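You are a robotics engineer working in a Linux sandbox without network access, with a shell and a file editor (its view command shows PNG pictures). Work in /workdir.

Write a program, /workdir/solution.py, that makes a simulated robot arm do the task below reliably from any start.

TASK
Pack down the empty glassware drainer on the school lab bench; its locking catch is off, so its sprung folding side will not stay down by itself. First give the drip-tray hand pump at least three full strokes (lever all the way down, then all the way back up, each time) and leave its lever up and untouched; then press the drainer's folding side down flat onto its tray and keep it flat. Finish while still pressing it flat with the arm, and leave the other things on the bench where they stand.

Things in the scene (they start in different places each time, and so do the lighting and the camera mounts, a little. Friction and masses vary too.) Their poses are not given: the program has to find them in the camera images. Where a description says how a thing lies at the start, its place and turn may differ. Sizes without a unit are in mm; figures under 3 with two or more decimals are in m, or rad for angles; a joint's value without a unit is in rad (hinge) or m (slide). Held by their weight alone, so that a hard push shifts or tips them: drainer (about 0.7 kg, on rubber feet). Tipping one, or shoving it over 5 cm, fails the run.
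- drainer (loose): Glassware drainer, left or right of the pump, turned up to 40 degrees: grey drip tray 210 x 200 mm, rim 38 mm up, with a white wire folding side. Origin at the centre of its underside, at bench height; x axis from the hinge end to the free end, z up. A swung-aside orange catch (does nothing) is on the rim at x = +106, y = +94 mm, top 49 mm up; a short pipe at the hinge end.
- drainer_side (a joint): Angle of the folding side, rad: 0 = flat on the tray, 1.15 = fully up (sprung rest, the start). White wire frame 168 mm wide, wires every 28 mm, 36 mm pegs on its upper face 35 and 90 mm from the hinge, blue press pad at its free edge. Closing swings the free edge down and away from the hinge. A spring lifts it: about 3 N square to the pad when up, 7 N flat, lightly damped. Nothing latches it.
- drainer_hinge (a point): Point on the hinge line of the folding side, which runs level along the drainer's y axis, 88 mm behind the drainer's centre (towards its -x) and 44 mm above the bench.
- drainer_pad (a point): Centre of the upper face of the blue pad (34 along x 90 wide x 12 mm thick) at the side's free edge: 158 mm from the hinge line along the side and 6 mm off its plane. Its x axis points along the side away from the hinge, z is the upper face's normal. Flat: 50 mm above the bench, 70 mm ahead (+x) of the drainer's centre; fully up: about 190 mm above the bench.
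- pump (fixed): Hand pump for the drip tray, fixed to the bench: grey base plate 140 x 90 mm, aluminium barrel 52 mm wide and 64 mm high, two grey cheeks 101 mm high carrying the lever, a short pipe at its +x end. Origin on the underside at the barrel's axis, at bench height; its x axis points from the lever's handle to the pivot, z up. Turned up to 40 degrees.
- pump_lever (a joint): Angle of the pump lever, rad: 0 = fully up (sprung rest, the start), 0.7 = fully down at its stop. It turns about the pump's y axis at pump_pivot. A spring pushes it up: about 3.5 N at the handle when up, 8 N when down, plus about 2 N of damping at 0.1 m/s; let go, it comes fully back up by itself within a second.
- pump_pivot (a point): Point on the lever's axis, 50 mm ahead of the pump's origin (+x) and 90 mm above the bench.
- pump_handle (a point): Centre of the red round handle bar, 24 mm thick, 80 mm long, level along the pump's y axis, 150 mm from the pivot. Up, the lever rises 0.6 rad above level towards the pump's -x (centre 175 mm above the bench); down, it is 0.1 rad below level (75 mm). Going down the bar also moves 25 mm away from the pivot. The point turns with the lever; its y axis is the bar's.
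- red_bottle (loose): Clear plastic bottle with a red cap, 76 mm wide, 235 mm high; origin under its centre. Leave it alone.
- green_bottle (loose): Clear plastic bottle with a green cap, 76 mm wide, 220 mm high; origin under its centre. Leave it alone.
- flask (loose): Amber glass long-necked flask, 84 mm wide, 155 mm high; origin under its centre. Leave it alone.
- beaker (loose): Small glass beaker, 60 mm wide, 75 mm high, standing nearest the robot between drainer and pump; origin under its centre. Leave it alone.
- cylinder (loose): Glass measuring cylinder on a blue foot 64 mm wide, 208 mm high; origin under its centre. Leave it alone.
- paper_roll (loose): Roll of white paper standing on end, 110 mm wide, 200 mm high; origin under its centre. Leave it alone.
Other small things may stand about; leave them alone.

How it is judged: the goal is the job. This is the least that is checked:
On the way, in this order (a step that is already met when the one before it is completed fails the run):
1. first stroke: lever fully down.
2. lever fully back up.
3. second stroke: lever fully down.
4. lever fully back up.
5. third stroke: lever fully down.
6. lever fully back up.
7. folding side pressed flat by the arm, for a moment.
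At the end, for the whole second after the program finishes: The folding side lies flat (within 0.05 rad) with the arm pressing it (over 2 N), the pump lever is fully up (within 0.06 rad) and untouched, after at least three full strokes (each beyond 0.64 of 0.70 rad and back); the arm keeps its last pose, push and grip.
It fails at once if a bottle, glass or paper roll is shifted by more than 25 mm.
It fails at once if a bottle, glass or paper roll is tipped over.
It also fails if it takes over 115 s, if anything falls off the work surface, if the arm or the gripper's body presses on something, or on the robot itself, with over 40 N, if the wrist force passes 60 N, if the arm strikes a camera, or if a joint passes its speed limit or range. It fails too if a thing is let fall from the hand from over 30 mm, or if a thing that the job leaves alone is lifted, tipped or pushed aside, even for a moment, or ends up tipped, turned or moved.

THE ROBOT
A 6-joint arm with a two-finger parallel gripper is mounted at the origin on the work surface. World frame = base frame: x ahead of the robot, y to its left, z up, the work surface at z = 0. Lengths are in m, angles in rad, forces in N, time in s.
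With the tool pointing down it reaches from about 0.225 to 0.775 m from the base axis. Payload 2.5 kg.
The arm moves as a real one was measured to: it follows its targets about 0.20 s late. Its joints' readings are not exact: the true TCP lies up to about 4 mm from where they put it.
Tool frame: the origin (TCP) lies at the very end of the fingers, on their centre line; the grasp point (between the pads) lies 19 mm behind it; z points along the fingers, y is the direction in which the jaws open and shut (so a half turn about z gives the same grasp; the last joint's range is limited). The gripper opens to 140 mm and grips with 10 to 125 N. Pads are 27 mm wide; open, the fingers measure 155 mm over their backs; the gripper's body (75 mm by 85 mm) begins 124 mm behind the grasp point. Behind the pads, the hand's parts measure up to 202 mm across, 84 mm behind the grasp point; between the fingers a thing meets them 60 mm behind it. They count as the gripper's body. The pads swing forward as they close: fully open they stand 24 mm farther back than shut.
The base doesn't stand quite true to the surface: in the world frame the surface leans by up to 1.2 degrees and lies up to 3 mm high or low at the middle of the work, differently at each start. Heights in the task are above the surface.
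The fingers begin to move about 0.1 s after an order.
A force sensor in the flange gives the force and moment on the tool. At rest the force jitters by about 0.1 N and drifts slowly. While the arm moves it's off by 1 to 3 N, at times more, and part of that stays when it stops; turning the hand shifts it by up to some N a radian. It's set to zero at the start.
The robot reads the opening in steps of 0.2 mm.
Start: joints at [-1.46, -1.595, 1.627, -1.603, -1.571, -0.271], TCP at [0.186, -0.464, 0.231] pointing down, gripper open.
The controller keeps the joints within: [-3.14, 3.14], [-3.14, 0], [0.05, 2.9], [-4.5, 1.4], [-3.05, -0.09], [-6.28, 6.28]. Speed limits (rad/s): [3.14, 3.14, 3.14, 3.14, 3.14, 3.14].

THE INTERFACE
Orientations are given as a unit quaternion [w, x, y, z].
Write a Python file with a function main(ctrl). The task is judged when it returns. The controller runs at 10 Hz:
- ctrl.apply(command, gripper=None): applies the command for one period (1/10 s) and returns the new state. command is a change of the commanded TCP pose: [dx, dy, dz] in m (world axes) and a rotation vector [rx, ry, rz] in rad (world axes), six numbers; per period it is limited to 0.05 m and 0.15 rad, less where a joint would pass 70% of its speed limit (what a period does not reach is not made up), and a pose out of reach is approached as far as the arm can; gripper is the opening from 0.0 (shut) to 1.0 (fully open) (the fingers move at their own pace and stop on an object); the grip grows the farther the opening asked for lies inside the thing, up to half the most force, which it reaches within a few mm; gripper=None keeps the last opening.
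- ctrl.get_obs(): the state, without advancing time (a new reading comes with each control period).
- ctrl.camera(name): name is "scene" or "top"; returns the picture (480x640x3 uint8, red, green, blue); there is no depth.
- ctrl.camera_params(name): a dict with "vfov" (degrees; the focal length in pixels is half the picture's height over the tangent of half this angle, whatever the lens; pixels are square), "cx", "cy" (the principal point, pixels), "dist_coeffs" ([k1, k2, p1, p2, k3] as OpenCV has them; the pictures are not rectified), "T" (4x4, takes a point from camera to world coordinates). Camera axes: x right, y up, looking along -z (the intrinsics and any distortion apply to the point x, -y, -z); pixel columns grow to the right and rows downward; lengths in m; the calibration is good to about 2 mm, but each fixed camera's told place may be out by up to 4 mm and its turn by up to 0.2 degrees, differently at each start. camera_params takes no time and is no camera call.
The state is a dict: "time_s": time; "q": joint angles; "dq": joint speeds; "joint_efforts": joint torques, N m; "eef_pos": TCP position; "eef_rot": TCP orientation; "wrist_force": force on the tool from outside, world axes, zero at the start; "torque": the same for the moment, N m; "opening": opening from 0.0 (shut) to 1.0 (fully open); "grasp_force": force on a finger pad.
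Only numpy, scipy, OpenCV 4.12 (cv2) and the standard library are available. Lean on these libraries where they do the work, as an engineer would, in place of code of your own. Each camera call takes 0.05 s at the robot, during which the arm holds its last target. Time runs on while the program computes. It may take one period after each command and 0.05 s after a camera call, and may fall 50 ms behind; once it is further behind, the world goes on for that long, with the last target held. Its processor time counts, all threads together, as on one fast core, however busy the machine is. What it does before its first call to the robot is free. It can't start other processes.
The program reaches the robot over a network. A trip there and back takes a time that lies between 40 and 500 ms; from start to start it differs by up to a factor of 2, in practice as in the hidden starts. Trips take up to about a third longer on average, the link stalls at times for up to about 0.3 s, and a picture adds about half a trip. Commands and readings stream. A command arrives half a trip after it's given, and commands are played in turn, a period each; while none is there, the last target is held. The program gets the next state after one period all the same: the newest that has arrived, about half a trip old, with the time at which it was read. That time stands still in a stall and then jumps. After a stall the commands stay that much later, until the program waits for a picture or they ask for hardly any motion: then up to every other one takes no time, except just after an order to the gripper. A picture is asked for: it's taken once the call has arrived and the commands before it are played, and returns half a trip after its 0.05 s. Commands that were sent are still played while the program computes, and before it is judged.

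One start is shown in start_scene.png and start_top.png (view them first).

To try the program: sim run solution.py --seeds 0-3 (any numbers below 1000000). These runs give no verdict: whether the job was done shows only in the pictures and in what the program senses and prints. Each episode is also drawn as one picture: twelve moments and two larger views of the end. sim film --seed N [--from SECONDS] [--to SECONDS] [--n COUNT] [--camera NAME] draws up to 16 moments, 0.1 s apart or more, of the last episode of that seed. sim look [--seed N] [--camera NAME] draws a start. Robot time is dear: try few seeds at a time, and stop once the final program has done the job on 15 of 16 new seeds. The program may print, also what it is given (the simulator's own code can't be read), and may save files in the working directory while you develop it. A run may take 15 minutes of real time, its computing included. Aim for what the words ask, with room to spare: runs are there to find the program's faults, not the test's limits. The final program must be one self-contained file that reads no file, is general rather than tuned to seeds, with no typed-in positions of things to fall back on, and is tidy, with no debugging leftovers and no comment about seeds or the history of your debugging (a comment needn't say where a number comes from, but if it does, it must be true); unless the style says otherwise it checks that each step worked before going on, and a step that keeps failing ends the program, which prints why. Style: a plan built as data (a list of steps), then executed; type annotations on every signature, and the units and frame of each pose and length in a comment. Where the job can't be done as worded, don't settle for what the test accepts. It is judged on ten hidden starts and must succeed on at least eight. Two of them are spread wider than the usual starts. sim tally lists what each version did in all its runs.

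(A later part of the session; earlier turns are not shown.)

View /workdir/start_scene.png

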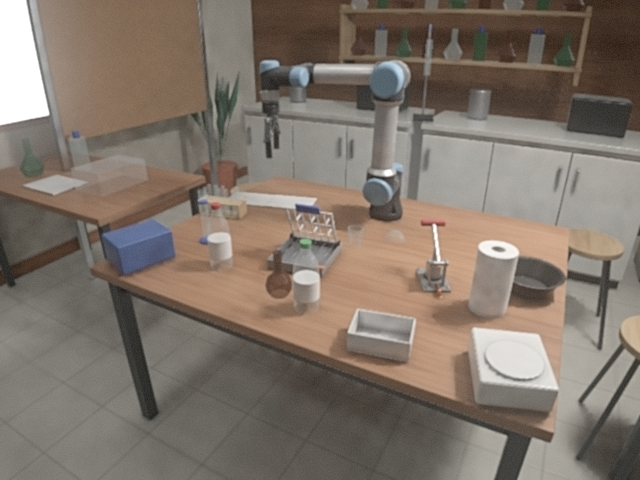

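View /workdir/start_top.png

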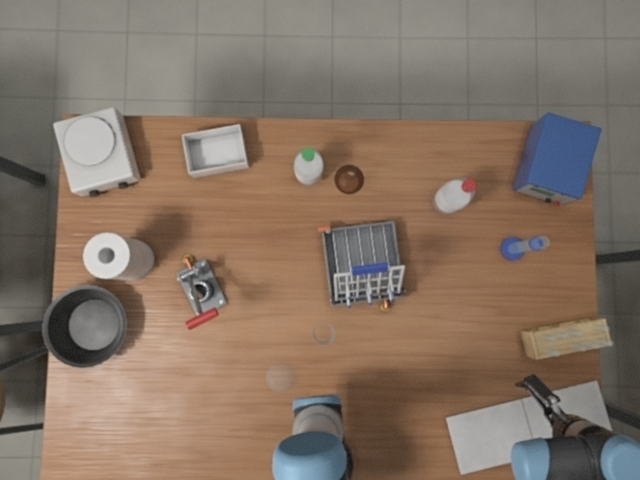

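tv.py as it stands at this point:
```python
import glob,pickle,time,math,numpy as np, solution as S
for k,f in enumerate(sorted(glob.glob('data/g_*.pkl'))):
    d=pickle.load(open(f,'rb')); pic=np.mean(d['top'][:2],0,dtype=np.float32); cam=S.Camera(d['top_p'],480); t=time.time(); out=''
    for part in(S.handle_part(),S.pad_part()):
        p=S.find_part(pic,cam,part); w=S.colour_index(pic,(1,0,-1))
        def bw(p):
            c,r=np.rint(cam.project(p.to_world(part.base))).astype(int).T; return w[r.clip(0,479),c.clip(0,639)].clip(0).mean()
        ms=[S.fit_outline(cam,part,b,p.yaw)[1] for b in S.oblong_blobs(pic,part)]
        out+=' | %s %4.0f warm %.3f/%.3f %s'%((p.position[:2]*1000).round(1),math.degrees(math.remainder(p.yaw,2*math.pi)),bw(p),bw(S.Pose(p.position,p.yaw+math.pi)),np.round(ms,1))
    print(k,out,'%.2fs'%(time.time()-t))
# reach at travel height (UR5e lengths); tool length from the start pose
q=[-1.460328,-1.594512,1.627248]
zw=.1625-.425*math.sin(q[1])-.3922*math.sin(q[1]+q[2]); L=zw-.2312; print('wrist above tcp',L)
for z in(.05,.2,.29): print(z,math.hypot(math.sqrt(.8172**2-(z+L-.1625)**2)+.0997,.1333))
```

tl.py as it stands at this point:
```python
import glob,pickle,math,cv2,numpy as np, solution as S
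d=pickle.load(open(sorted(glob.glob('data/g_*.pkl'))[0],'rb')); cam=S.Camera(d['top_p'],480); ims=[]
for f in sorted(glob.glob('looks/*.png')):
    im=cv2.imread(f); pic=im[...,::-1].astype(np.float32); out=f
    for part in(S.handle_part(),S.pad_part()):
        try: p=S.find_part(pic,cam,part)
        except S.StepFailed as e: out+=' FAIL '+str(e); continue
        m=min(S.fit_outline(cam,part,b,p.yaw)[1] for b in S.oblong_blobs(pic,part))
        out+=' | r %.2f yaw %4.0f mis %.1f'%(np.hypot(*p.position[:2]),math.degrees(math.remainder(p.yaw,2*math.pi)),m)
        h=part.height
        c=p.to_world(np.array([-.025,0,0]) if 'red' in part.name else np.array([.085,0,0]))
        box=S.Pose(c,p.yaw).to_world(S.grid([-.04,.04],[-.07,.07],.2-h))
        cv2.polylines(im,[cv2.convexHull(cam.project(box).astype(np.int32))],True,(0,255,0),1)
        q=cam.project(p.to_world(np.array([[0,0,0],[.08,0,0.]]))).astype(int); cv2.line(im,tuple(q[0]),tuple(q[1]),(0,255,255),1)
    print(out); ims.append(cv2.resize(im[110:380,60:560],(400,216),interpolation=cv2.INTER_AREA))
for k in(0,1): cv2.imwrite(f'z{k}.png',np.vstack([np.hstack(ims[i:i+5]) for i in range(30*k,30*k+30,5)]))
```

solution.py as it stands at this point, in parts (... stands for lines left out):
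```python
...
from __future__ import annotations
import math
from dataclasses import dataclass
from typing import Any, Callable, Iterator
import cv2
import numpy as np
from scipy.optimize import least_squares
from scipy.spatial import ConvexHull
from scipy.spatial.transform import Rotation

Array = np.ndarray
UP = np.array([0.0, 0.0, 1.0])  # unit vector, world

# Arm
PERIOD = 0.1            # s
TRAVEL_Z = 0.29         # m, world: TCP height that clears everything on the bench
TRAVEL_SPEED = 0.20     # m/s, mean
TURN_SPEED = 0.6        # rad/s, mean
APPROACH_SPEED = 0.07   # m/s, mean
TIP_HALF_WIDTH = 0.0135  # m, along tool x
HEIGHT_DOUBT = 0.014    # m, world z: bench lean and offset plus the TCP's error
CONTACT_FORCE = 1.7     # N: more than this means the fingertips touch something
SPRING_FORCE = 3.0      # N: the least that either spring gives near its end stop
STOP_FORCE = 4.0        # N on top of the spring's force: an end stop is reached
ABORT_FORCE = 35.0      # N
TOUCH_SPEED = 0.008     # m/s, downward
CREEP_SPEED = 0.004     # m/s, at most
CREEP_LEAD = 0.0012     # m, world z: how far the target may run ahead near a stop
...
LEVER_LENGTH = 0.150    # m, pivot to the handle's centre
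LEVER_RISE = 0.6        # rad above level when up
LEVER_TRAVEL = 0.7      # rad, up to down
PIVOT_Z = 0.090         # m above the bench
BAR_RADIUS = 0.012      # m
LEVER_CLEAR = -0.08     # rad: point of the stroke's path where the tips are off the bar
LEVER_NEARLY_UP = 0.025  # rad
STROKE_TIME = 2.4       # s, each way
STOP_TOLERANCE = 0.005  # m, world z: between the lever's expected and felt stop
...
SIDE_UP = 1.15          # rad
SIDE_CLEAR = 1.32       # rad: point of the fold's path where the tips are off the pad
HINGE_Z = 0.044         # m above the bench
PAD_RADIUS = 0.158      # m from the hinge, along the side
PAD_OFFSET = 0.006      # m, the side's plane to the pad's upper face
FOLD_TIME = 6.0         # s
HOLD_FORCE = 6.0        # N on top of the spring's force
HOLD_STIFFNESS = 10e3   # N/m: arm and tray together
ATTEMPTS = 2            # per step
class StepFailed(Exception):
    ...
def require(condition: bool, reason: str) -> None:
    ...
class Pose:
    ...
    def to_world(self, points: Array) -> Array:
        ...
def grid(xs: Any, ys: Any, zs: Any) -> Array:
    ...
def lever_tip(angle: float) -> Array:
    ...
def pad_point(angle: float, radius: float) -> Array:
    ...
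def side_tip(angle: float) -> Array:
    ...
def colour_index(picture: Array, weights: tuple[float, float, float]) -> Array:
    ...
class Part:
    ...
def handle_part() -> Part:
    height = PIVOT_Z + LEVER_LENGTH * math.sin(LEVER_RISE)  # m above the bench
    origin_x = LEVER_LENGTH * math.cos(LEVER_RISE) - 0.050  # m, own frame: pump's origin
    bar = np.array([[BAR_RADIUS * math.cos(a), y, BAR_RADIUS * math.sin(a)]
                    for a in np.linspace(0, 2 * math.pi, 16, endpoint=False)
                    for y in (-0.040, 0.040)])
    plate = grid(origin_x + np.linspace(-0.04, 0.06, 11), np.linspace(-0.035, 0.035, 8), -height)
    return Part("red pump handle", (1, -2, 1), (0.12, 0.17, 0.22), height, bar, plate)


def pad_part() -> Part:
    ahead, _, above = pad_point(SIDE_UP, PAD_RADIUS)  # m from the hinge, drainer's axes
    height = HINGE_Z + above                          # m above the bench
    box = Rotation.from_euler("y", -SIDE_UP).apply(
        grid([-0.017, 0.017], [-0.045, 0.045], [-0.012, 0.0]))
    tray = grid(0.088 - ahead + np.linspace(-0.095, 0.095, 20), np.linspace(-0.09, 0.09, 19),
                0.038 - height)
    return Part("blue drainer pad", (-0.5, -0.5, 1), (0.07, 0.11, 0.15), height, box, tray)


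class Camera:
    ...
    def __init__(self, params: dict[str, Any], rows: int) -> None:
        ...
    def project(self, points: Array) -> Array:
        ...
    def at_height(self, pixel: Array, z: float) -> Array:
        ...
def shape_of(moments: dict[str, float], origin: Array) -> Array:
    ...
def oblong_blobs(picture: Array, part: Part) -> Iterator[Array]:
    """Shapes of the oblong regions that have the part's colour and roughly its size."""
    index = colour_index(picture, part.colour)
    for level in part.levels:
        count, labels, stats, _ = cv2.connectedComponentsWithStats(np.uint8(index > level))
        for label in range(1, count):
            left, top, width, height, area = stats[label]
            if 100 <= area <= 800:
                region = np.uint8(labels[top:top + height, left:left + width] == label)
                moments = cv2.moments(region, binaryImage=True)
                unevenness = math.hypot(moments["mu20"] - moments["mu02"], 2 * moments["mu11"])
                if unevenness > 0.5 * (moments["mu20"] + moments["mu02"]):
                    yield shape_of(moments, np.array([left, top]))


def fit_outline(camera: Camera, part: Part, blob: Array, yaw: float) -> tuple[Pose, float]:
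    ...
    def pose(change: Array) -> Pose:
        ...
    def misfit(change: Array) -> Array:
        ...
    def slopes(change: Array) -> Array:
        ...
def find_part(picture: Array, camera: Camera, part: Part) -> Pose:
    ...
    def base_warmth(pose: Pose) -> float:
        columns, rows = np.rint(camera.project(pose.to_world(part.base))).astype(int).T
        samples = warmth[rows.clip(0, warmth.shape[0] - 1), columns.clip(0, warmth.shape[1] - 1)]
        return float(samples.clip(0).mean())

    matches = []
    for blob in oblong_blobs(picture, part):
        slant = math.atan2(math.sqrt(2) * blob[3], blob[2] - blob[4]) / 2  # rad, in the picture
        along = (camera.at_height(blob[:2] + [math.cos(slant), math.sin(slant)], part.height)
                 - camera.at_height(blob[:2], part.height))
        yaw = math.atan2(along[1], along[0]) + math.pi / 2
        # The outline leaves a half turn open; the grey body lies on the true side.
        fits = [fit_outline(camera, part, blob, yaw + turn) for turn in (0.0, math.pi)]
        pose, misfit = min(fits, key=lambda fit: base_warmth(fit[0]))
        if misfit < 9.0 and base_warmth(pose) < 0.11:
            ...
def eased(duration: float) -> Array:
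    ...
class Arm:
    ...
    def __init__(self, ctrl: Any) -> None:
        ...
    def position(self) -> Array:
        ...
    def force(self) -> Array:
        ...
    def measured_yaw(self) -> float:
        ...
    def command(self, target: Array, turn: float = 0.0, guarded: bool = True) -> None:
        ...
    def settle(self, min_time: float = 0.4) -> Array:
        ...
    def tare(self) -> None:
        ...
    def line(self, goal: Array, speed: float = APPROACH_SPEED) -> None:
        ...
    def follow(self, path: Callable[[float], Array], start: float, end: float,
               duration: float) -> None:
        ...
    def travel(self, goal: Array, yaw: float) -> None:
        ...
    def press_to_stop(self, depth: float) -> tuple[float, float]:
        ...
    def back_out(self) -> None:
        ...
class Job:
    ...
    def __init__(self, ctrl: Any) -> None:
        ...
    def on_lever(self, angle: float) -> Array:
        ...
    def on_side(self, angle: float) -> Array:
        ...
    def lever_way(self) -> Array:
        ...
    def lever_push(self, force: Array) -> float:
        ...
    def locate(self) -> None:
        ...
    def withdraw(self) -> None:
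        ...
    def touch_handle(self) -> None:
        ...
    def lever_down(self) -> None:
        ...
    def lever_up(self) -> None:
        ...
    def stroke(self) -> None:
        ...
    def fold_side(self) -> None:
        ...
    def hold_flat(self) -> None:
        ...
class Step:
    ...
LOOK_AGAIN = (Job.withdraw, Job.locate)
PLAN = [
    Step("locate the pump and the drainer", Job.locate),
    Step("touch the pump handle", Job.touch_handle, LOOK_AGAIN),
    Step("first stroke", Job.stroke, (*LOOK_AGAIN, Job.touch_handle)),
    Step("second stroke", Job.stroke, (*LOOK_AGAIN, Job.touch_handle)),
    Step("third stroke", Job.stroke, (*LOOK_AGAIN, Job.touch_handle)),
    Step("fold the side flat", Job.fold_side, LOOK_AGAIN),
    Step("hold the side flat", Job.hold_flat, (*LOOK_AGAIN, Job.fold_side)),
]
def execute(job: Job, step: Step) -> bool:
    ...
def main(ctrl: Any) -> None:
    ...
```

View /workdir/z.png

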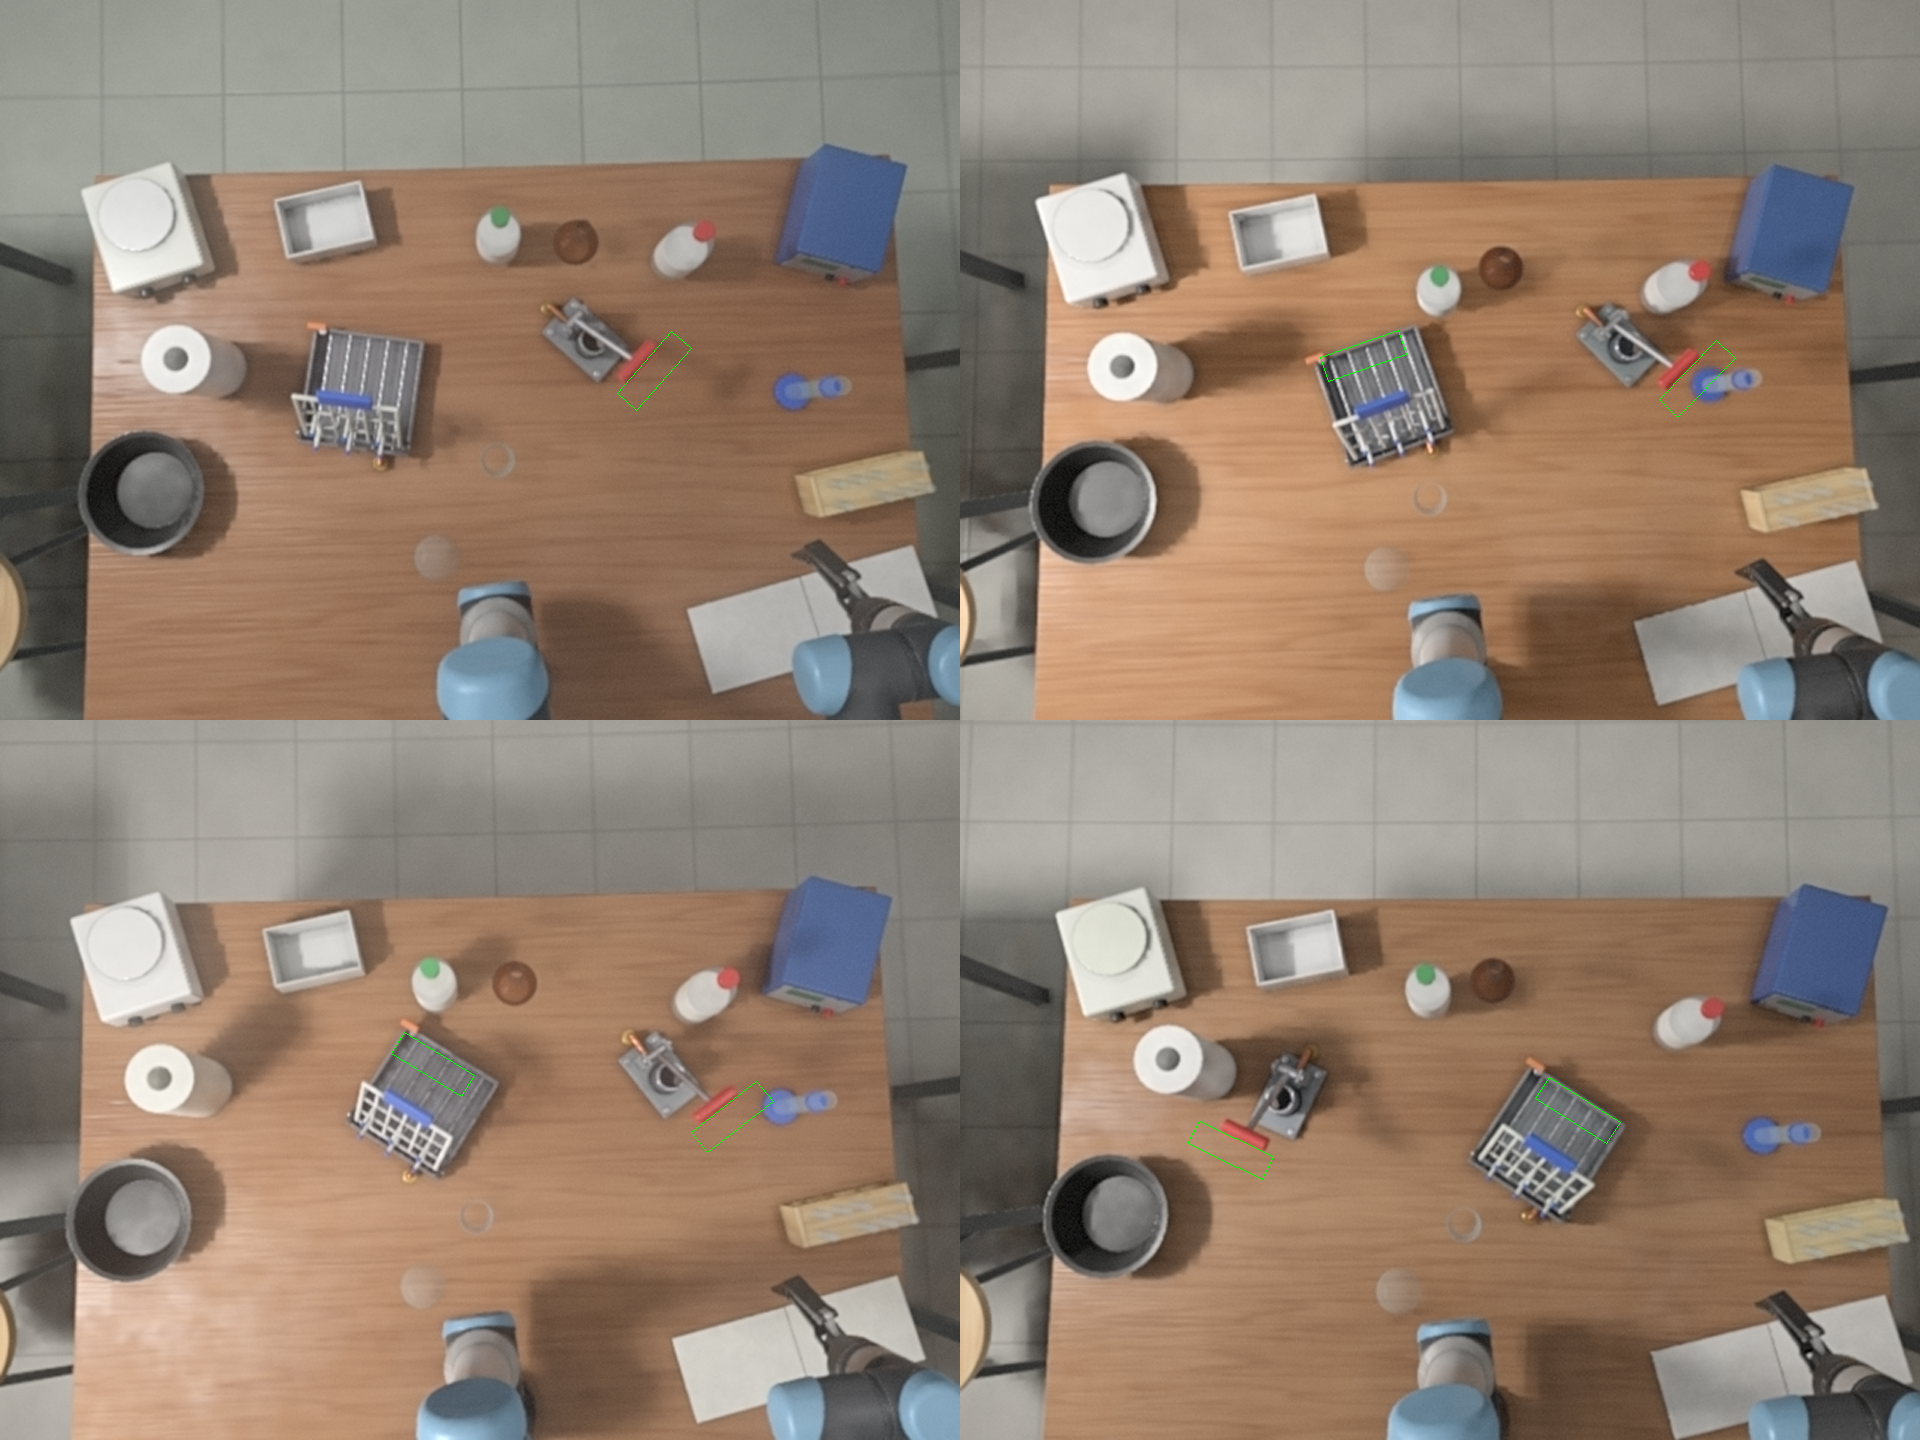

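```bash
cd /workdir; for i in $(seq 160 239); do f=$(sim look --seed $i --camera top | awk '{print $2}'); mv $f looks/$i.png; done
python3 - <<'E'
s=open('solution.py').read()
def rep(a,b):
    global s
    assert s.count(a)==1,a
    s=s.replace(a,b)
rep('(-0.5, -0.5, 1), (0.07, 0.11, 0.15)','(0, -1, 1), (0.06, 0.09, 0.12)')
rep('''            if 100 <= area <= 800:
                region = np.uint8(labels[top:top + height, left:left + width] == label)
                moments = cv2.moments(region, binaryImage=True)
                unevenness = math.hypot(moments["mu20"] - moments["mu02"], 2 * moments["mu11"])
                if unevenness > 0.5 * (moments["mu20"] + moments["mu02"]):
                    yield shape_of(moments, np.array([left, top]))
''','''            whole = 0 < left < index.shape[1] - width and 0 < top < index.shape[0] - height
            if not (whole and 100 <= area <= 800):
                continue
            window = np.s_[top:top + height, left:left + width]
            region = labels[window] == label
            moments = cv2.moments(np.uint8(region), binaryImage=True)
            unevenness = math.hypot(moments["mu20"] - moments["mu02"], 2 * moments["mu11"])
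            oblong = unevenness > 0.5 * (moments["mu20"] + moments["mu02"])
            vivid = np.percentile(index[window][region], 80) > max(part.levels)
            if oblong and vivid:
                yield shape_of(moments, np.array([left, top]))
''')
rep('''        if misfit < 9.0 and base_warmth(pose) < 0.11:''','''        in_reach = REACH[0] < math.hypot(*pose.position[:2]) < REACH[1]
        if in_reach and misfit < 9.0 and base_warmth(pose) < 0.08:''')
rep('TRAVEL_Z = 0.29 ','REACH = (0.225, 0.775)  # m from the base axis\nTRAVEL_Z = 0.29 ')
open('solution.py','w').write(s)
E
cat > t3.py <<'E'
import glob,pickle,math,cv2,numpy as np, solution as S
d=pickle.load(open(sorted(glob.glob('data/g_*.pkl'))[0],'rb')); cam=S.Camera(d['top_p'],480); ims=[]; st=[]
for f in sorted(glob.glob('looks/*.png')):
    im=cv2.imread(f); pic=im[...,::-1].astype(np.float32); w=S.colour_index(pic,(1,0,-1)); row=[int(f[6:9])]
    for part in(S.handle_part(),S.pad_part()):
        try: p=S.find_part(pic,cam,part)
        except S.StepFailed as e: print(f,e); row+=[np.nan]*6; continue
        def bw(p):
            c,r=np.rint(cam.project(p.to_world(part.base))).astype(int).T; return w[r.clip(0,479),c.clip(0,639)].clip(0).mean()
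        c=cam.project(p.position[None])[0]; bl=list(S.oblong_blobs(pic,part)); own=[b for b in bl if np.hypot(*(b[:2]-c))<10]
        oth=[min(S.fit_outline(cam,part,b,y)[1] for y in(0,1,2)) for b in bl if np.hypot(*(b[:2]-c))>=10]
        x,y=c.astype(int); viv=np.percentile(S.colour_index(pic,part.colour)[y-4:y+5,x-4:x+5],70)
        row+=[min(S.fit_outline(cam,part,b,p.yaw)[1] for b in own),min(oth+[99]),bw(p),bw(S.Pose(p.position,p.yaw+math.pi))-bw(p),viv,np.hypot(*p.position[:2])]
        h=part.height
        c=p.to_world(np.array([-.029,0,0]) if 'red' in part.name else np.array([.085,0,0]))
        box=S.Pose(c,p.yaw).to_world(S.grid([-.02,.02],[-.066,.066],.208-h))
        cv2.polylines(im,[cv2.convexHull(cam.project(box).astype(np.int32))],True,(0,255,0),1)
    st.append(row); ims.append(cv2.resize(im[110:380,60:560],(400,216),interpolation=cv2.INTER_AREA))
st=np.array(st); np.set_printoptions(precision=3,suppress=True,linewidth=200)
print('misfit other warm flipgain vivid r  x2'); print(np.nanmin(st,0)[1:],np.nanmax(st,0)[1:],st[np.nanargmin(st,0),0][1:],st[np.nanargmax(st,0),0][1:],sep='\n')
for k in(0,1): cv2.imwrite(f'z{k}.png',np.vstack([np.hstack(ims[i:i+5]) for i in range(60+40*k,100+40*k,5)]))
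E
python3 t3.py; python3 tv.py
```

View /workdir/z0.png

View /workdir/z1.png

```text
looks/158.png the red pump handle is not in the top picture
looks/171.png the red pump handle is not in the top picture
looks/177.png the red pump handle is not in the top picture
looks/220.png the red pump handle is not in the top picture
misfit other warm flipgain vivid r  x2
[ 0.27  99.     0.001  0.114  0.209  0.406  0.064  8.815  0.     0.03   0.114  0.471]
[ 2.771 99.     0.043  0.192  0.327  0.681  8.709 99.     0.021  0.051  0.253  0.699]
[147. 100. 147. 214. 178. 174. 225. 205. 108. 219. 221. 148.]
[183. 100. 214. 150. 123. 111. 221. 100. 173. 128. 189. 177.]
0  | [ 477.7 -197.8]   10 warm 0.002/0.184 [1.2 2.9 4.3] | [583.7 234. ]  -48 warm 0.002/0.044 [1.2 1.5 3.9] 0.16s
1  | [404.5 323.1]    5 warm 0.002/0.169 [1.1 1.5 6.2] | [ 555.7 -172.4]   48 warm 0.003/0.040 [1.9 5.2 8.3] 0.14s
2  | [521.4 164.6]  -28 warm 0.003/0.156 [1.2 3.  5.8] | [ 559.5 -307.4]    6 warm 0.002/0.041 [2.2 4.  6.1] 0.15s
3  | [555.  -86.7]  -20 warm 0.010/0.191 [1.1 2.9 5.1] | [473.4 296.7]  -19 warm 0.003/0.043 [0.7 1.4 3.9] 0.15s
4  | [619.3 220.6]  -51 warm 0.004/0.157 [2.1 3.2 5.8] | [ 475.2 -278.5]  -32 warm 0.002/0.041 [0.6 2.5 4.4] 0.16s
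5  | [ 526.1 -273.4]  -12 warm 0.010/0.166 [1.3 3.2 5.3] | [484.1 174.1]  -20 warm 0.004/0.044 [0.7 2.2 4.2] 0.15s
6  | [547.7 152.9]   11 warm 0.014/0.156 [0.9 2.5 4.3] | [ 472.8 -250.6]  -35 warm 0.002/0.038 [1.2 1.2 2.7] 0.18s
7  | [ 482.9 -110.9]   -5 warm 0.017/0.172 [1.4 3.8 7.7] | [437.9 304.2]   -2 warm 0.005/0.041 [1.1 2.3 5.2] 0.22s
8  | [407.6 136.1]   37 warm 0.005/0.166 [5.2] | [ 446.7 -230.1]   24 warm 0.009/0.042 [2.4 4.1 6.6] 0.17s
9  | [ 337.3 -292. ]  -28 warm 0.003/0.155 [1.  2.7 4.9] | [496.3 156.1]    5 warm 0.003/0.039 [0.8 2.6 5. ] 0.24s
10  | [ 423.8 -164. ]  -58 warm 0.019/0.188 [1.2 3.2 5.9] | [654.5 163.7]  -67 warm 0.003/0.047 [1.3 1.4 4.4] 0.17s
11  | [ 405.8 -322.6]   31 warm 0.007/0.183 [1.  2.9 5.6] | [443.5 183.6]  -25 warm 0.007/0.042 [1.2 3.1 5.2] 0.15s
12  | [657.5 235.6]  -65 warm 0.008/0.156 [1.4 3.2 7. ] | [ 444.9 -198. ]  -44 warm 0.004/0.039 [0.6 2.1 4.4] 0.15s
13  | [513.  289.5]  -41 warm 0.004/0.180 [1.3 3.3 5.2] | [ 461.9 -244.1]  -36 warm 0.003/0.045 [0.6 2.7 4.4] 0.16s
wrist above tcp 0.343343722386918
0.05 0.8936157967875288
0.2 0.8334598193484768
0.29 0.779111666520346
```

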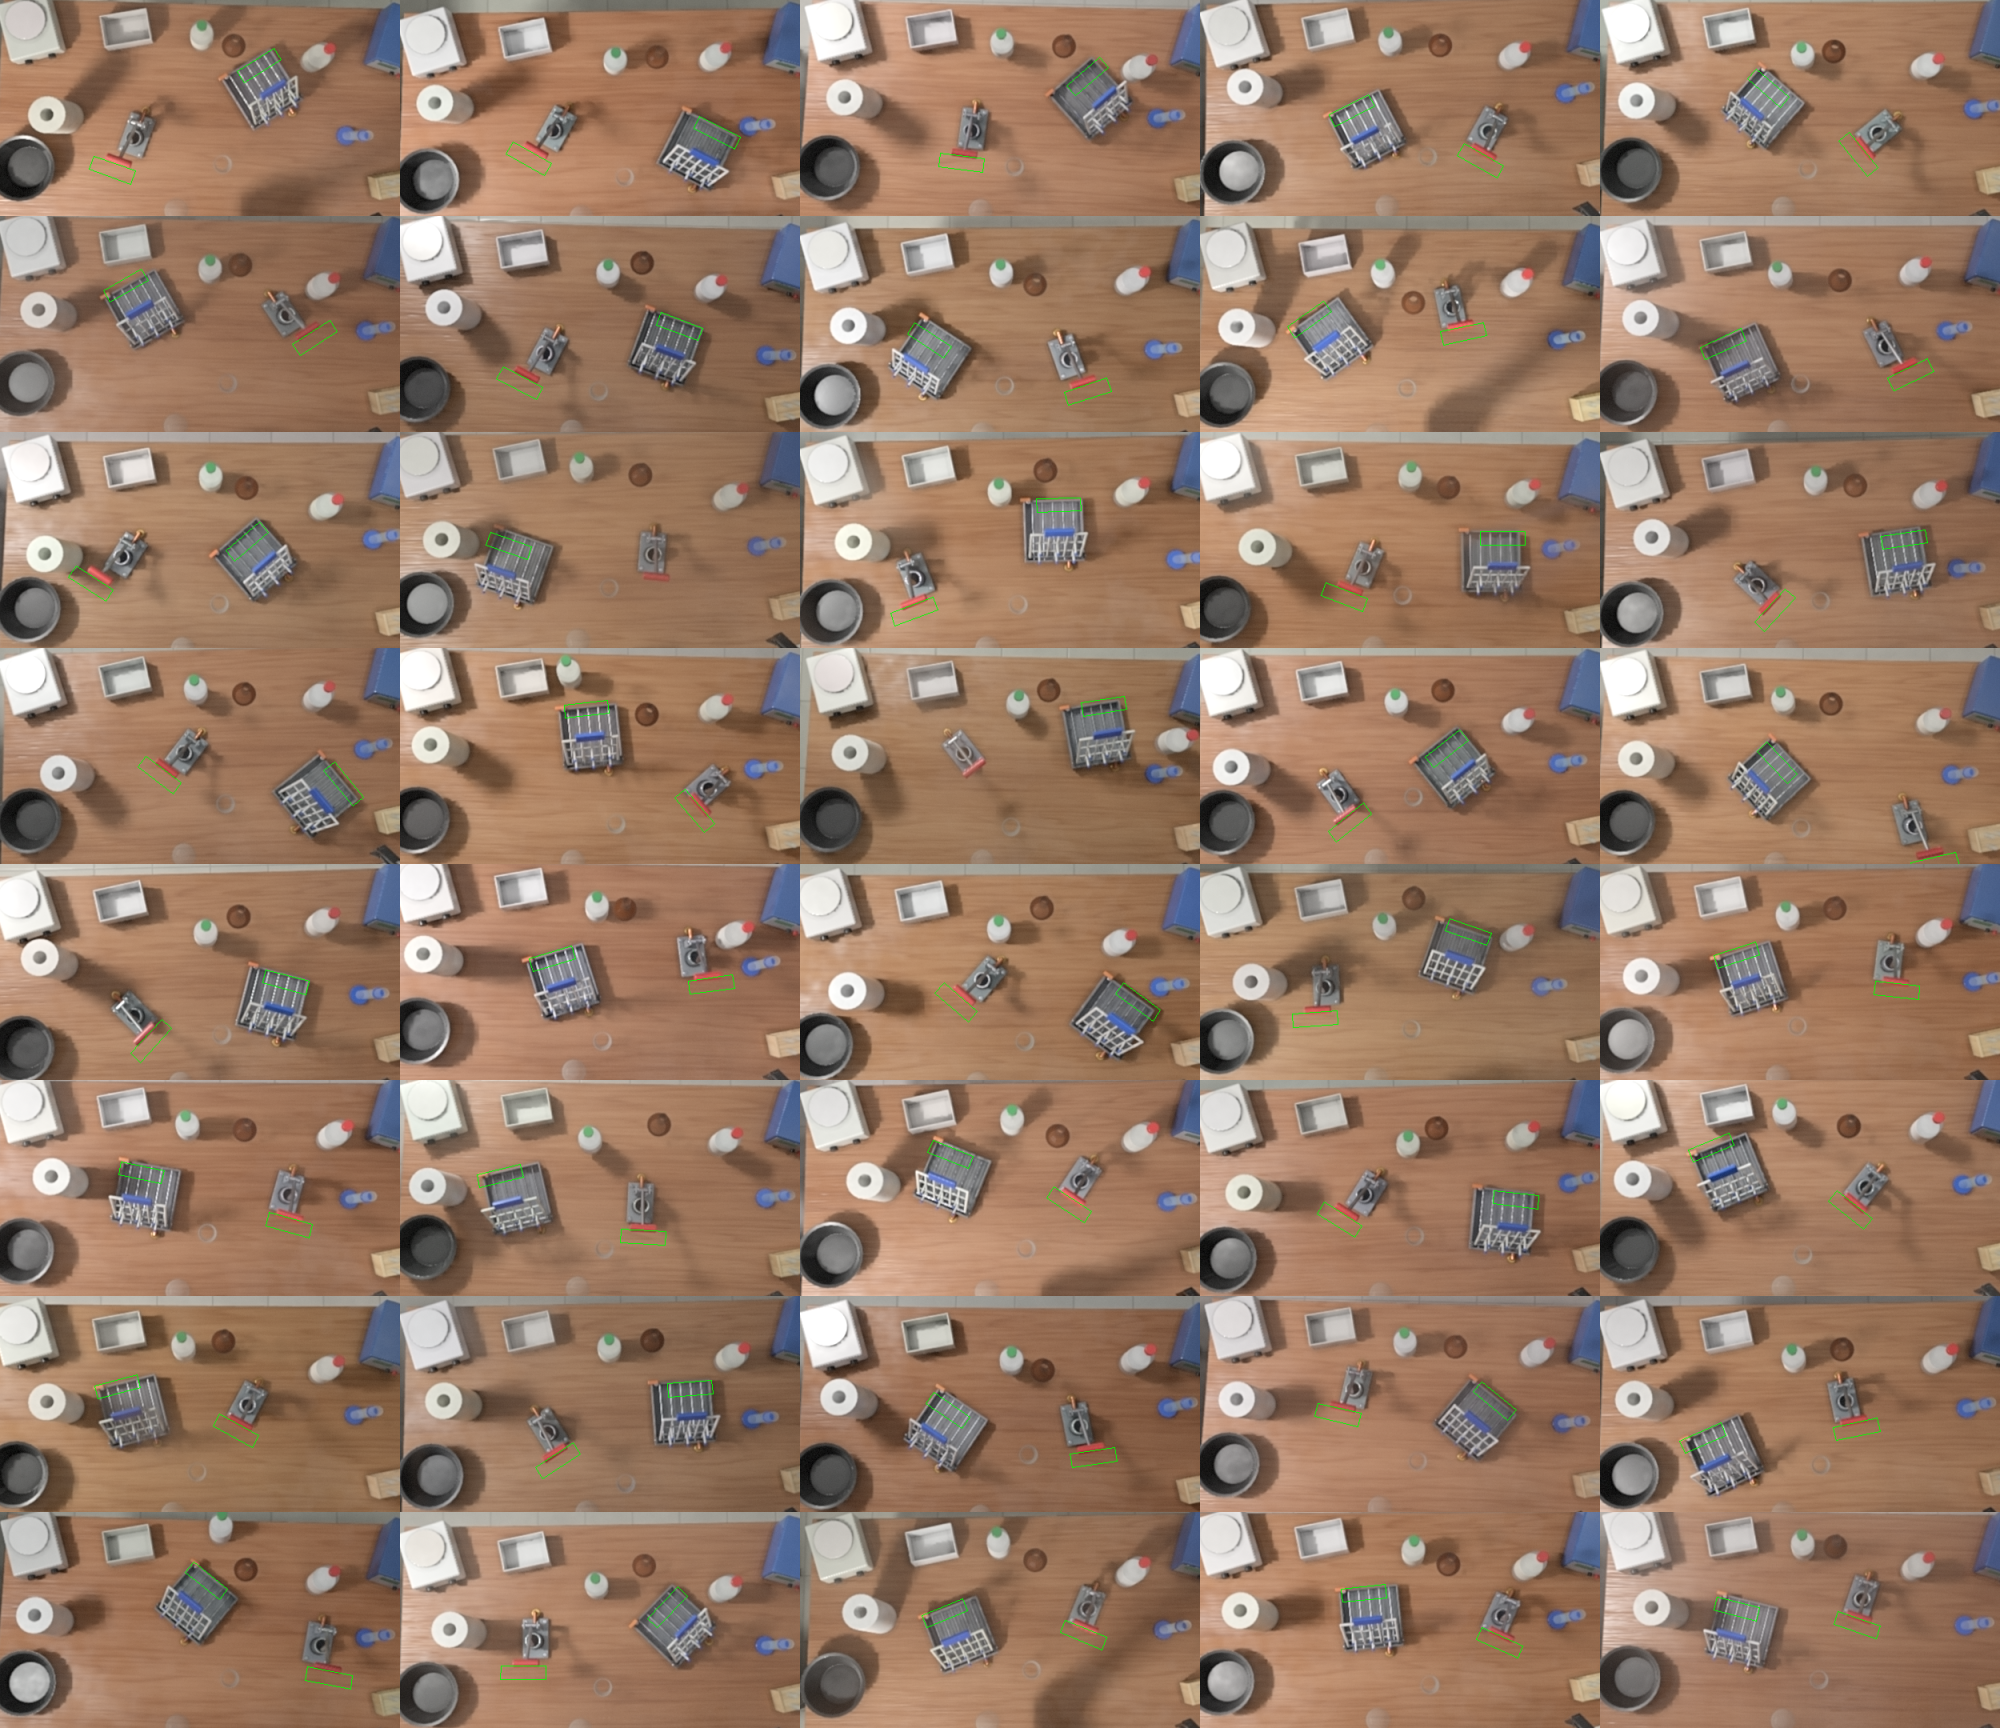

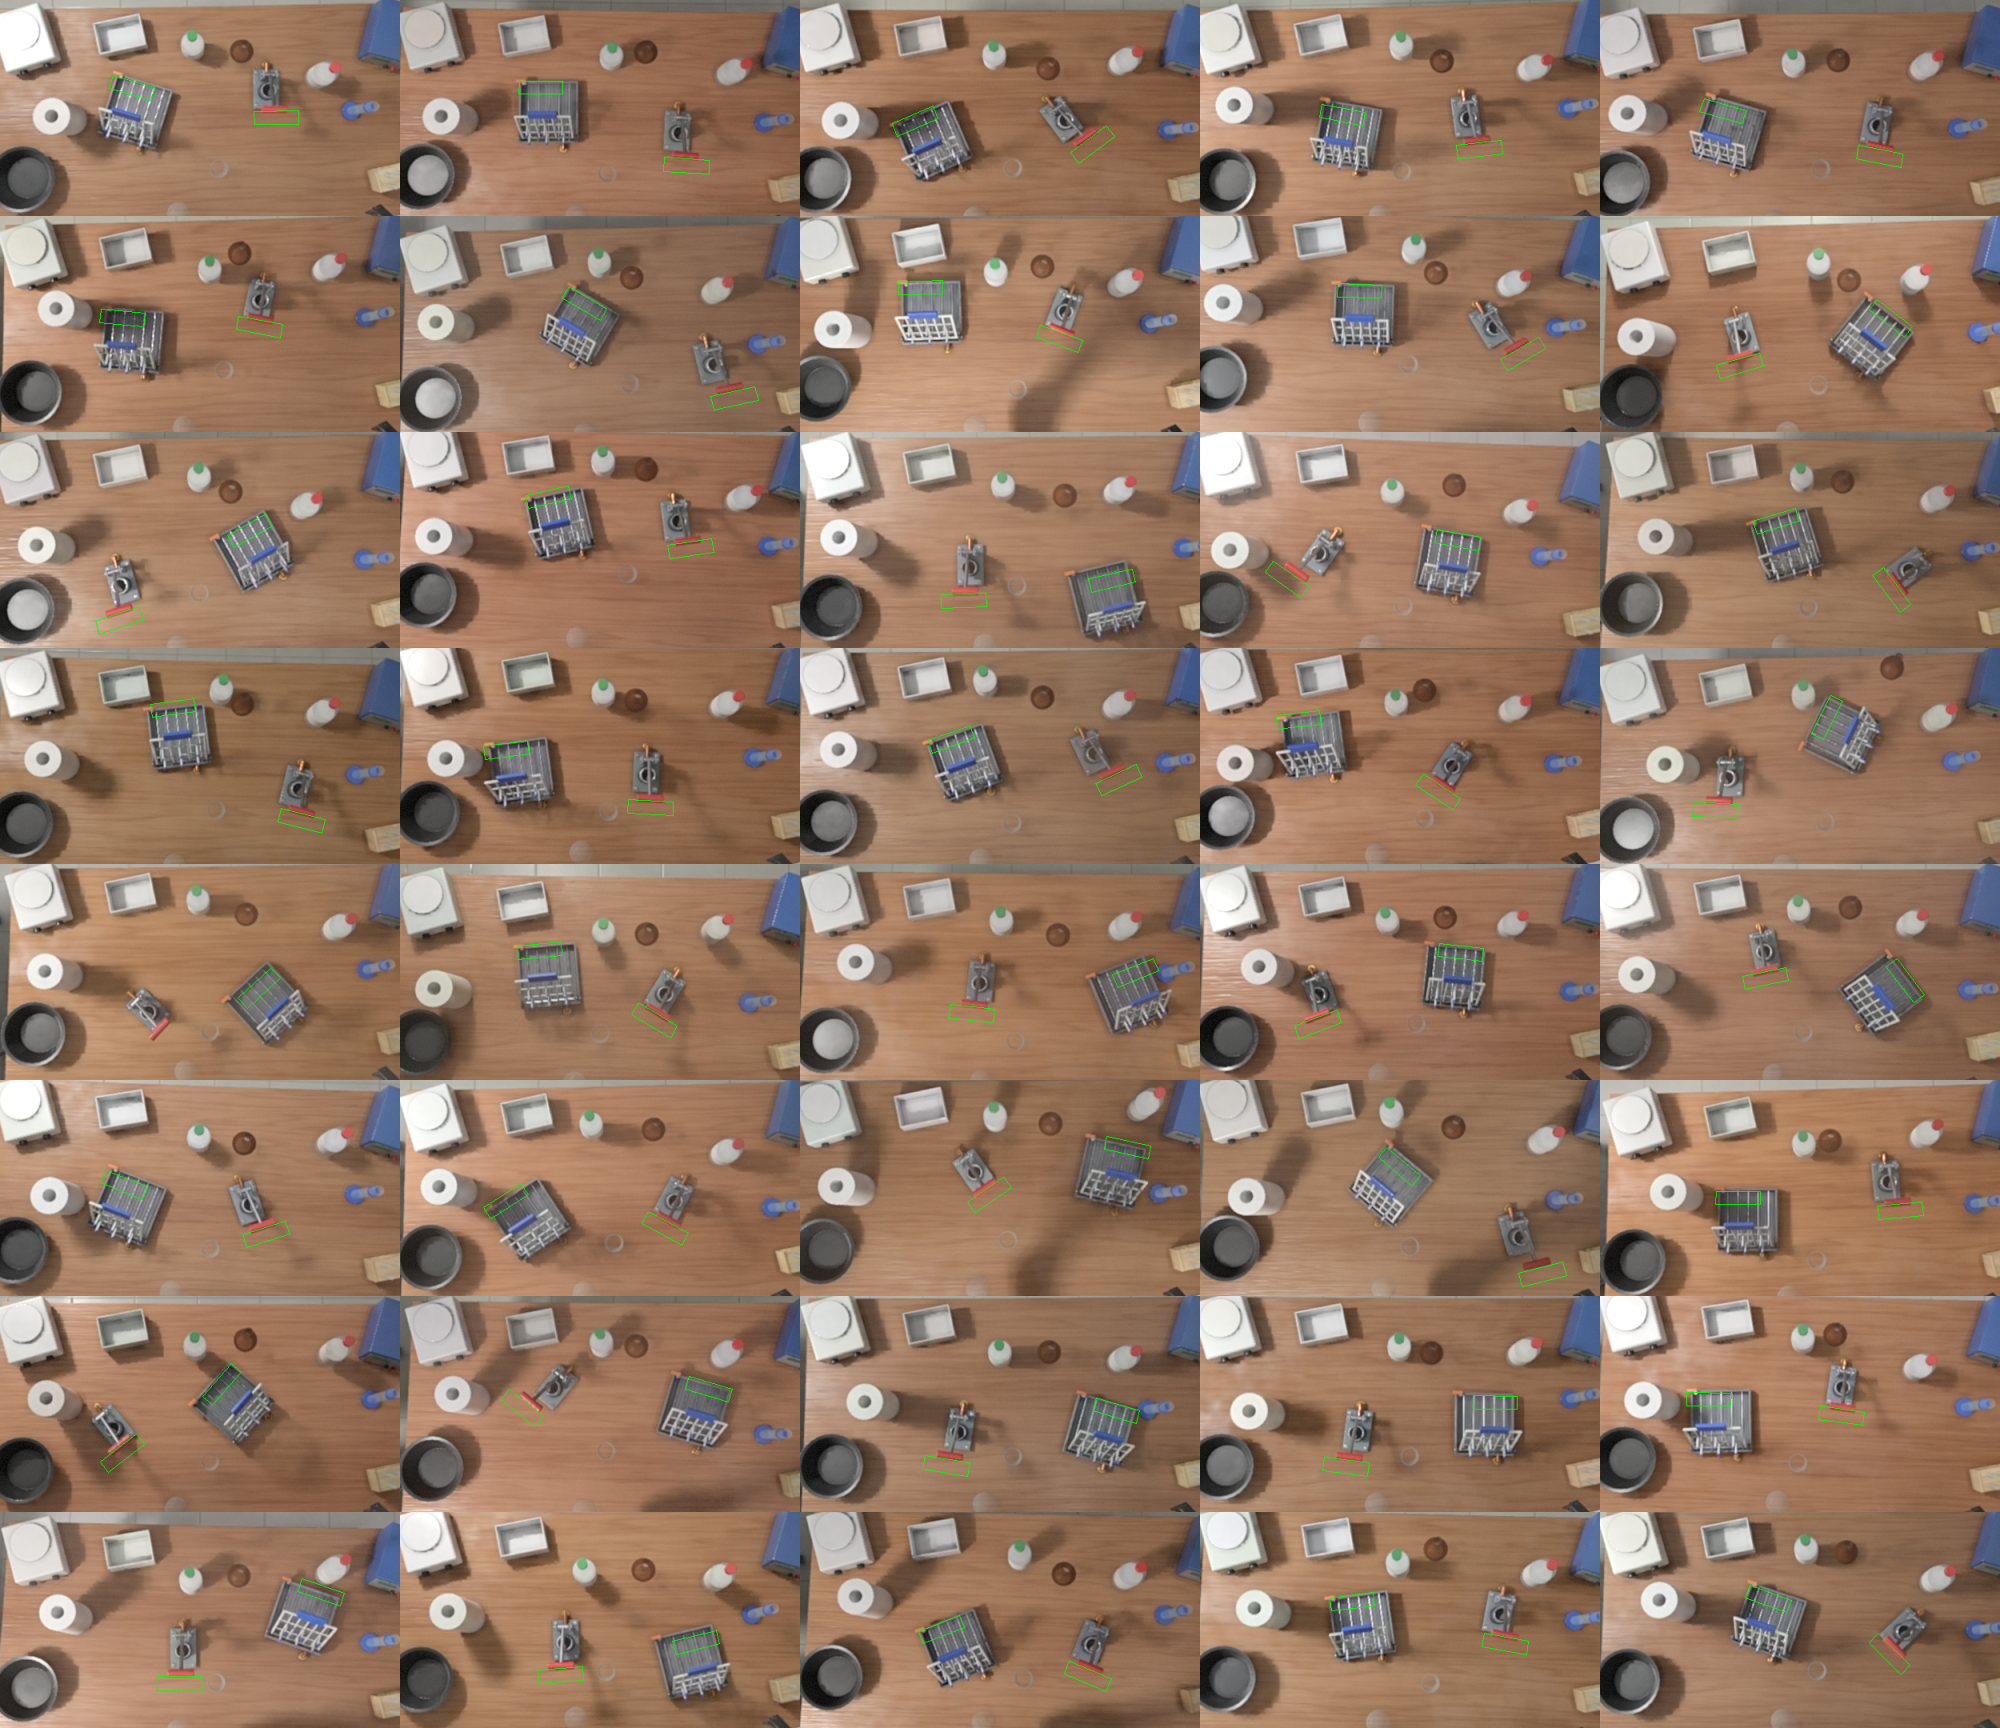

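```bash
cd /workdir; python3 - <<'E'
s=open('solution.py').read()
def rep(a,b):
    global s
    assert s.count(a)==1,a
    s=s.replace(a,b)
rep('(0.06, 0.09, 0.12)','(0.03, 0.05, 0.08, 0.11)')
rep('(0.12, 0.17, 0.22)','(0.09, 0.12, 0.15, 0.19)')
rep('vivid = np.percentile(index[window][region], 80) > max(part.levels)\n            if oblong and vivid:','distinct = np.percentile(index[window][region], 80) > level + 0.04\n            if oblong and distinct:')
open('solution.py','w').write(s)
E
python3 t3.py; python3 tv.py | head -14
cat > t4.py <<'E'
# stress: wash out, darken and tint the pictures; the pose must stay put
import glob,pickle,math,cv2,numpy as np, solution as S
d=pickle.load(open(sorted(glob.glob('data/g_*.pkl'))[0],'rb')); cam=S.Camera(d['top_p'],480); bad=0;n=0;E=[]
for f in sorted(glob.glob('looks/*.png'))[::2]+['looks/125.png','looks/221.png','looks/177.png']:
    pic=cv2.imread(f)[...,::-1].astype(np.float32)
    for part in(S.handle_part(),S.pad_part()):
        p=S.find_part(pic,cam,part)
        for nm,v in(('haze',pic*.8+35),('dark',pic*.5),('warm',pic*np.float32([1.05,1,.94])),('cool',pic*np.float32([.95,1,1.06]))):
            n+=1
            try: q=S.find_part(v,cam,part)
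            except S.StepFailed as e: print(f,nm,e); continue
            e=np.linalg.norm(q.position-p.position)*1000,abs(math.degrees(math.remainder(q.yaw-p.yaw,2*math.pi))); E.append(e)
            if e[0]>3 or e[1]>4: print(f,nm,part.name,e)
print(n,np.percentile(E,[50,99],axis=0))
E
python3 t4.py
```

```text
misfit other warm flipgain vivid r  x2
[0.27  1.112 0.001 0.057 0.129 0.406 0.361 8.422 0.    0.03  0.115 0.471]
[ 2.162 99.     0.043  0.192  0.319  0.691  2.165 99.     0.02   0.051  0.253  0.699]
[147. 118. 147. 206. 172. 174. 200. 216. 108. 219. 221. 148.]
[183. 100. 214. 150. 135. 218. 151. 100. 173. 128. 189. 177.]
0  | [ 477.7 -197.8]   10 warm 0.002/0.184 [2.1 1.2 2.2 3.1] | [583.5 233.7]  -48 warm 0.002/0.044 [3.5 1.8 1.  3.3] 0.27s
1  | [404.  323.2]    6 warm 0.002/0.169 [5.7 2.8 1.1 0.7 3.2] | [ 556.  -172.1]   48 warm 0.003/0.040 [2.6 1.4 4.1 6.9] 0.25s
2  | [521.4 164.6]  -28 warm 0.003/0.156 [2.6 1.2 1.2 2.1 3.9] | [ 559.7 -306.6]    6 warm 0.002/0.041 [2.  1.4 3.2 5.1] 0.30s
3  | [555.  -86.7]  -20 warm 0.010/0.191 [1.3 2.3 1.1 1.9 3.9] | [473.2 296.4]  -19 warm 0.003/0.043 [3.2 1.3 0.8 3. ] 0.23s
4  | [ 478.9 -284.4]  -31 warm 0.010/0.081 [1.7 0.8 2.1 2.6 4.2] | [ 475.1 -279. ]  -32 warm 0.002/0.040 [3.1 0.9 1.6 3.7] 0.31s
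5  | [ 526.1 -273.4]  -12 warm 0.010/0.166 [1.6 1.3 2.4 4.1] | [484.1 174. ]  -20 warm 0.004/0.044 [3.6 1.5 1.1 3.5] 0.26s
6  | [547.7 152.9]   11 warm 0.014/0.156 [1.9 1.4 0.9 1.4 3.3] | [ 473.1 -250.4]  -35 warm 0.002/0.038 [3.9 1.9 0.7 2.4] 0.24s
7  | [ 482.7 -110.9]   -5 warm 0.017/0.172 [1.  1.4 2.6 5.1] | [438. 305.]   -2 warm 0.005/0.041 [8.9 3.2 1.4 2.2 4.2] 0.23s
8  | [409.7 138.2]   35 warm 0.006/0.166 [0.8 1.5 3.2] | [ 446.9 -230.2]   24 warm 0.009/0.042 [1.8 1.9 3.2 5.5] 0.17s
9  | [ 337.3 -292. ]  -28 warm 0.003/0.155 [2.8 1.5 1.  1.8 3.7] | [496.4 156.4]    5 warm 0.003/0.039 [2.  0.2 2.2 3.8] 0.26s
10  | [ 423.6 -163.8]  -58 warm 0.021/0.188 [1.  1.2 2.5 4.1] | [654.  163.5]  -67 warm 0.003/0.047 [3.8 9.7 2.  0.8 3. ] 0.25s
11  | [ 405.8 -322.6]   31 warm 0.007/0.183 [1.5 1.  2.3 3.9] | [443.5 183.6]  -25 warm 0.007/0.042 [9.1 3.  1.8 2.4 4.2] 0.25s
12  | [657.5 235.6]  -65 warm 0.008/0.156 [1.5 1.4 2.4 4.5] | [ 444.6 -198.4]  -44 warm 0.004/0.038 [3.2 1.2 1.5 3.5] 0.21s
13  | [513.  289.5]  -41 warm 0.004/0.180 [1.5 1.8 1.3 2.2 3.9] | [ 462.5 -243.5]  -36 warm 0.003/0.044 [9.5 2.4 0.2 1.9 3.8] 0.24s
looks/126.png haze red pump handle (np.float64(539.7350146420101), 2.9727996298130996)
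looks/126.png dark red pump handle (np.float64(539.3830450299781), 3.106241877698854)
looks/126.png warm red pump handle (np.float64(539.7443694906787), 3.214613191757092)
looks/138.png haze red pump handle (np.float64(416.8601370191663), 60.82466119503654)
looks/138.png dark red pump handle (np.float64(416.68007847747793), 60.071693490765064)
looks/138.png warm red pump handle (np.float64(416.82448810313855), 60.41410540726167)
looks/138.png cool red pump handle (np.float64(416.5162985328871), 60.06563439537688)
looks/152.png cool red pump handle (np.float64(425.9906930040708), 15.588287791186632)
looks/154.png cool red pump handle (np.float64(541.2744975533487), 54.36663898917009)
looks/168.png cool red pump handle (np.float64(412.13320987753866), 23.716350525993665)
looks/172.png haze red pump handle (np.float64(489.94379926399847), 19.30691781859198)
looks/172.png dark red pump handle (np.float64(490.1424785057357), 19.196658860888686)
looks/172.png warm red pump handle (np.float64(490.0540920303398), 19.082615251793506)
looks/176.png haze red pump handle (np.float64(391.38620998617483), 54.969481489966284)
looks/176.png cool red pump handle (np.float64(391.5743652072676), 55.0244614816815)
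looks/184.png haze red pump handle (np.float64(456.70669233568026), 24.391133403716225)
looks/184.png dark red pump handle (np.float64(457.23995248199685), 23.922912838891794)
looks/184.png warm red pump handle (np.float64(456.809628606454), 23.87792831179385)
looks/188.png cool red pump handle (np.float64(504.5521250627177), 26.977067637251576)
looks/206.png haze red pump handle (np.float64(509.33485724155156), 43.12679314923308)
looks/206.png dark red pump handle (np.float64(509.19965374541573), 43.172706167181275)
looks/206.png warm red pump handle (np.float64(509.16463448877903), 43.08177341183936)
looks/206.png cool red pump handle (np.float64(509.03200116947966), 43.084210486385224)
looks/216.png cool red pump handle (np.float64(426.7997459063781), 9.166838568449917)
looks/218.png haze red pump handle (np.float64(443.17194621684973), 39.088880521150585)
looks/224.png haze red pump handle (np.float64(368.9396433114181), 64.31157364611259)
looks/224.png dark red pump handle (np.float64(369.16390140237644), 64.22129868895831)
looks/224.png warm red pump handle (np.float64(368.5637360578999), 64.56876078401427)
looks/224.png cool red pump handle (np.float64(369.1230737002288), 64.3233383494448)
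looks/177.png haze the red pump handle is not in the top picture
looks/177.png cool red pump handle (np.float64(421.68226298531806), 28.868206436304856)
584 [[2.46639048e-01 2.08900752e-01]
 [5.09170938e+02 6.01333276e+01]]
```

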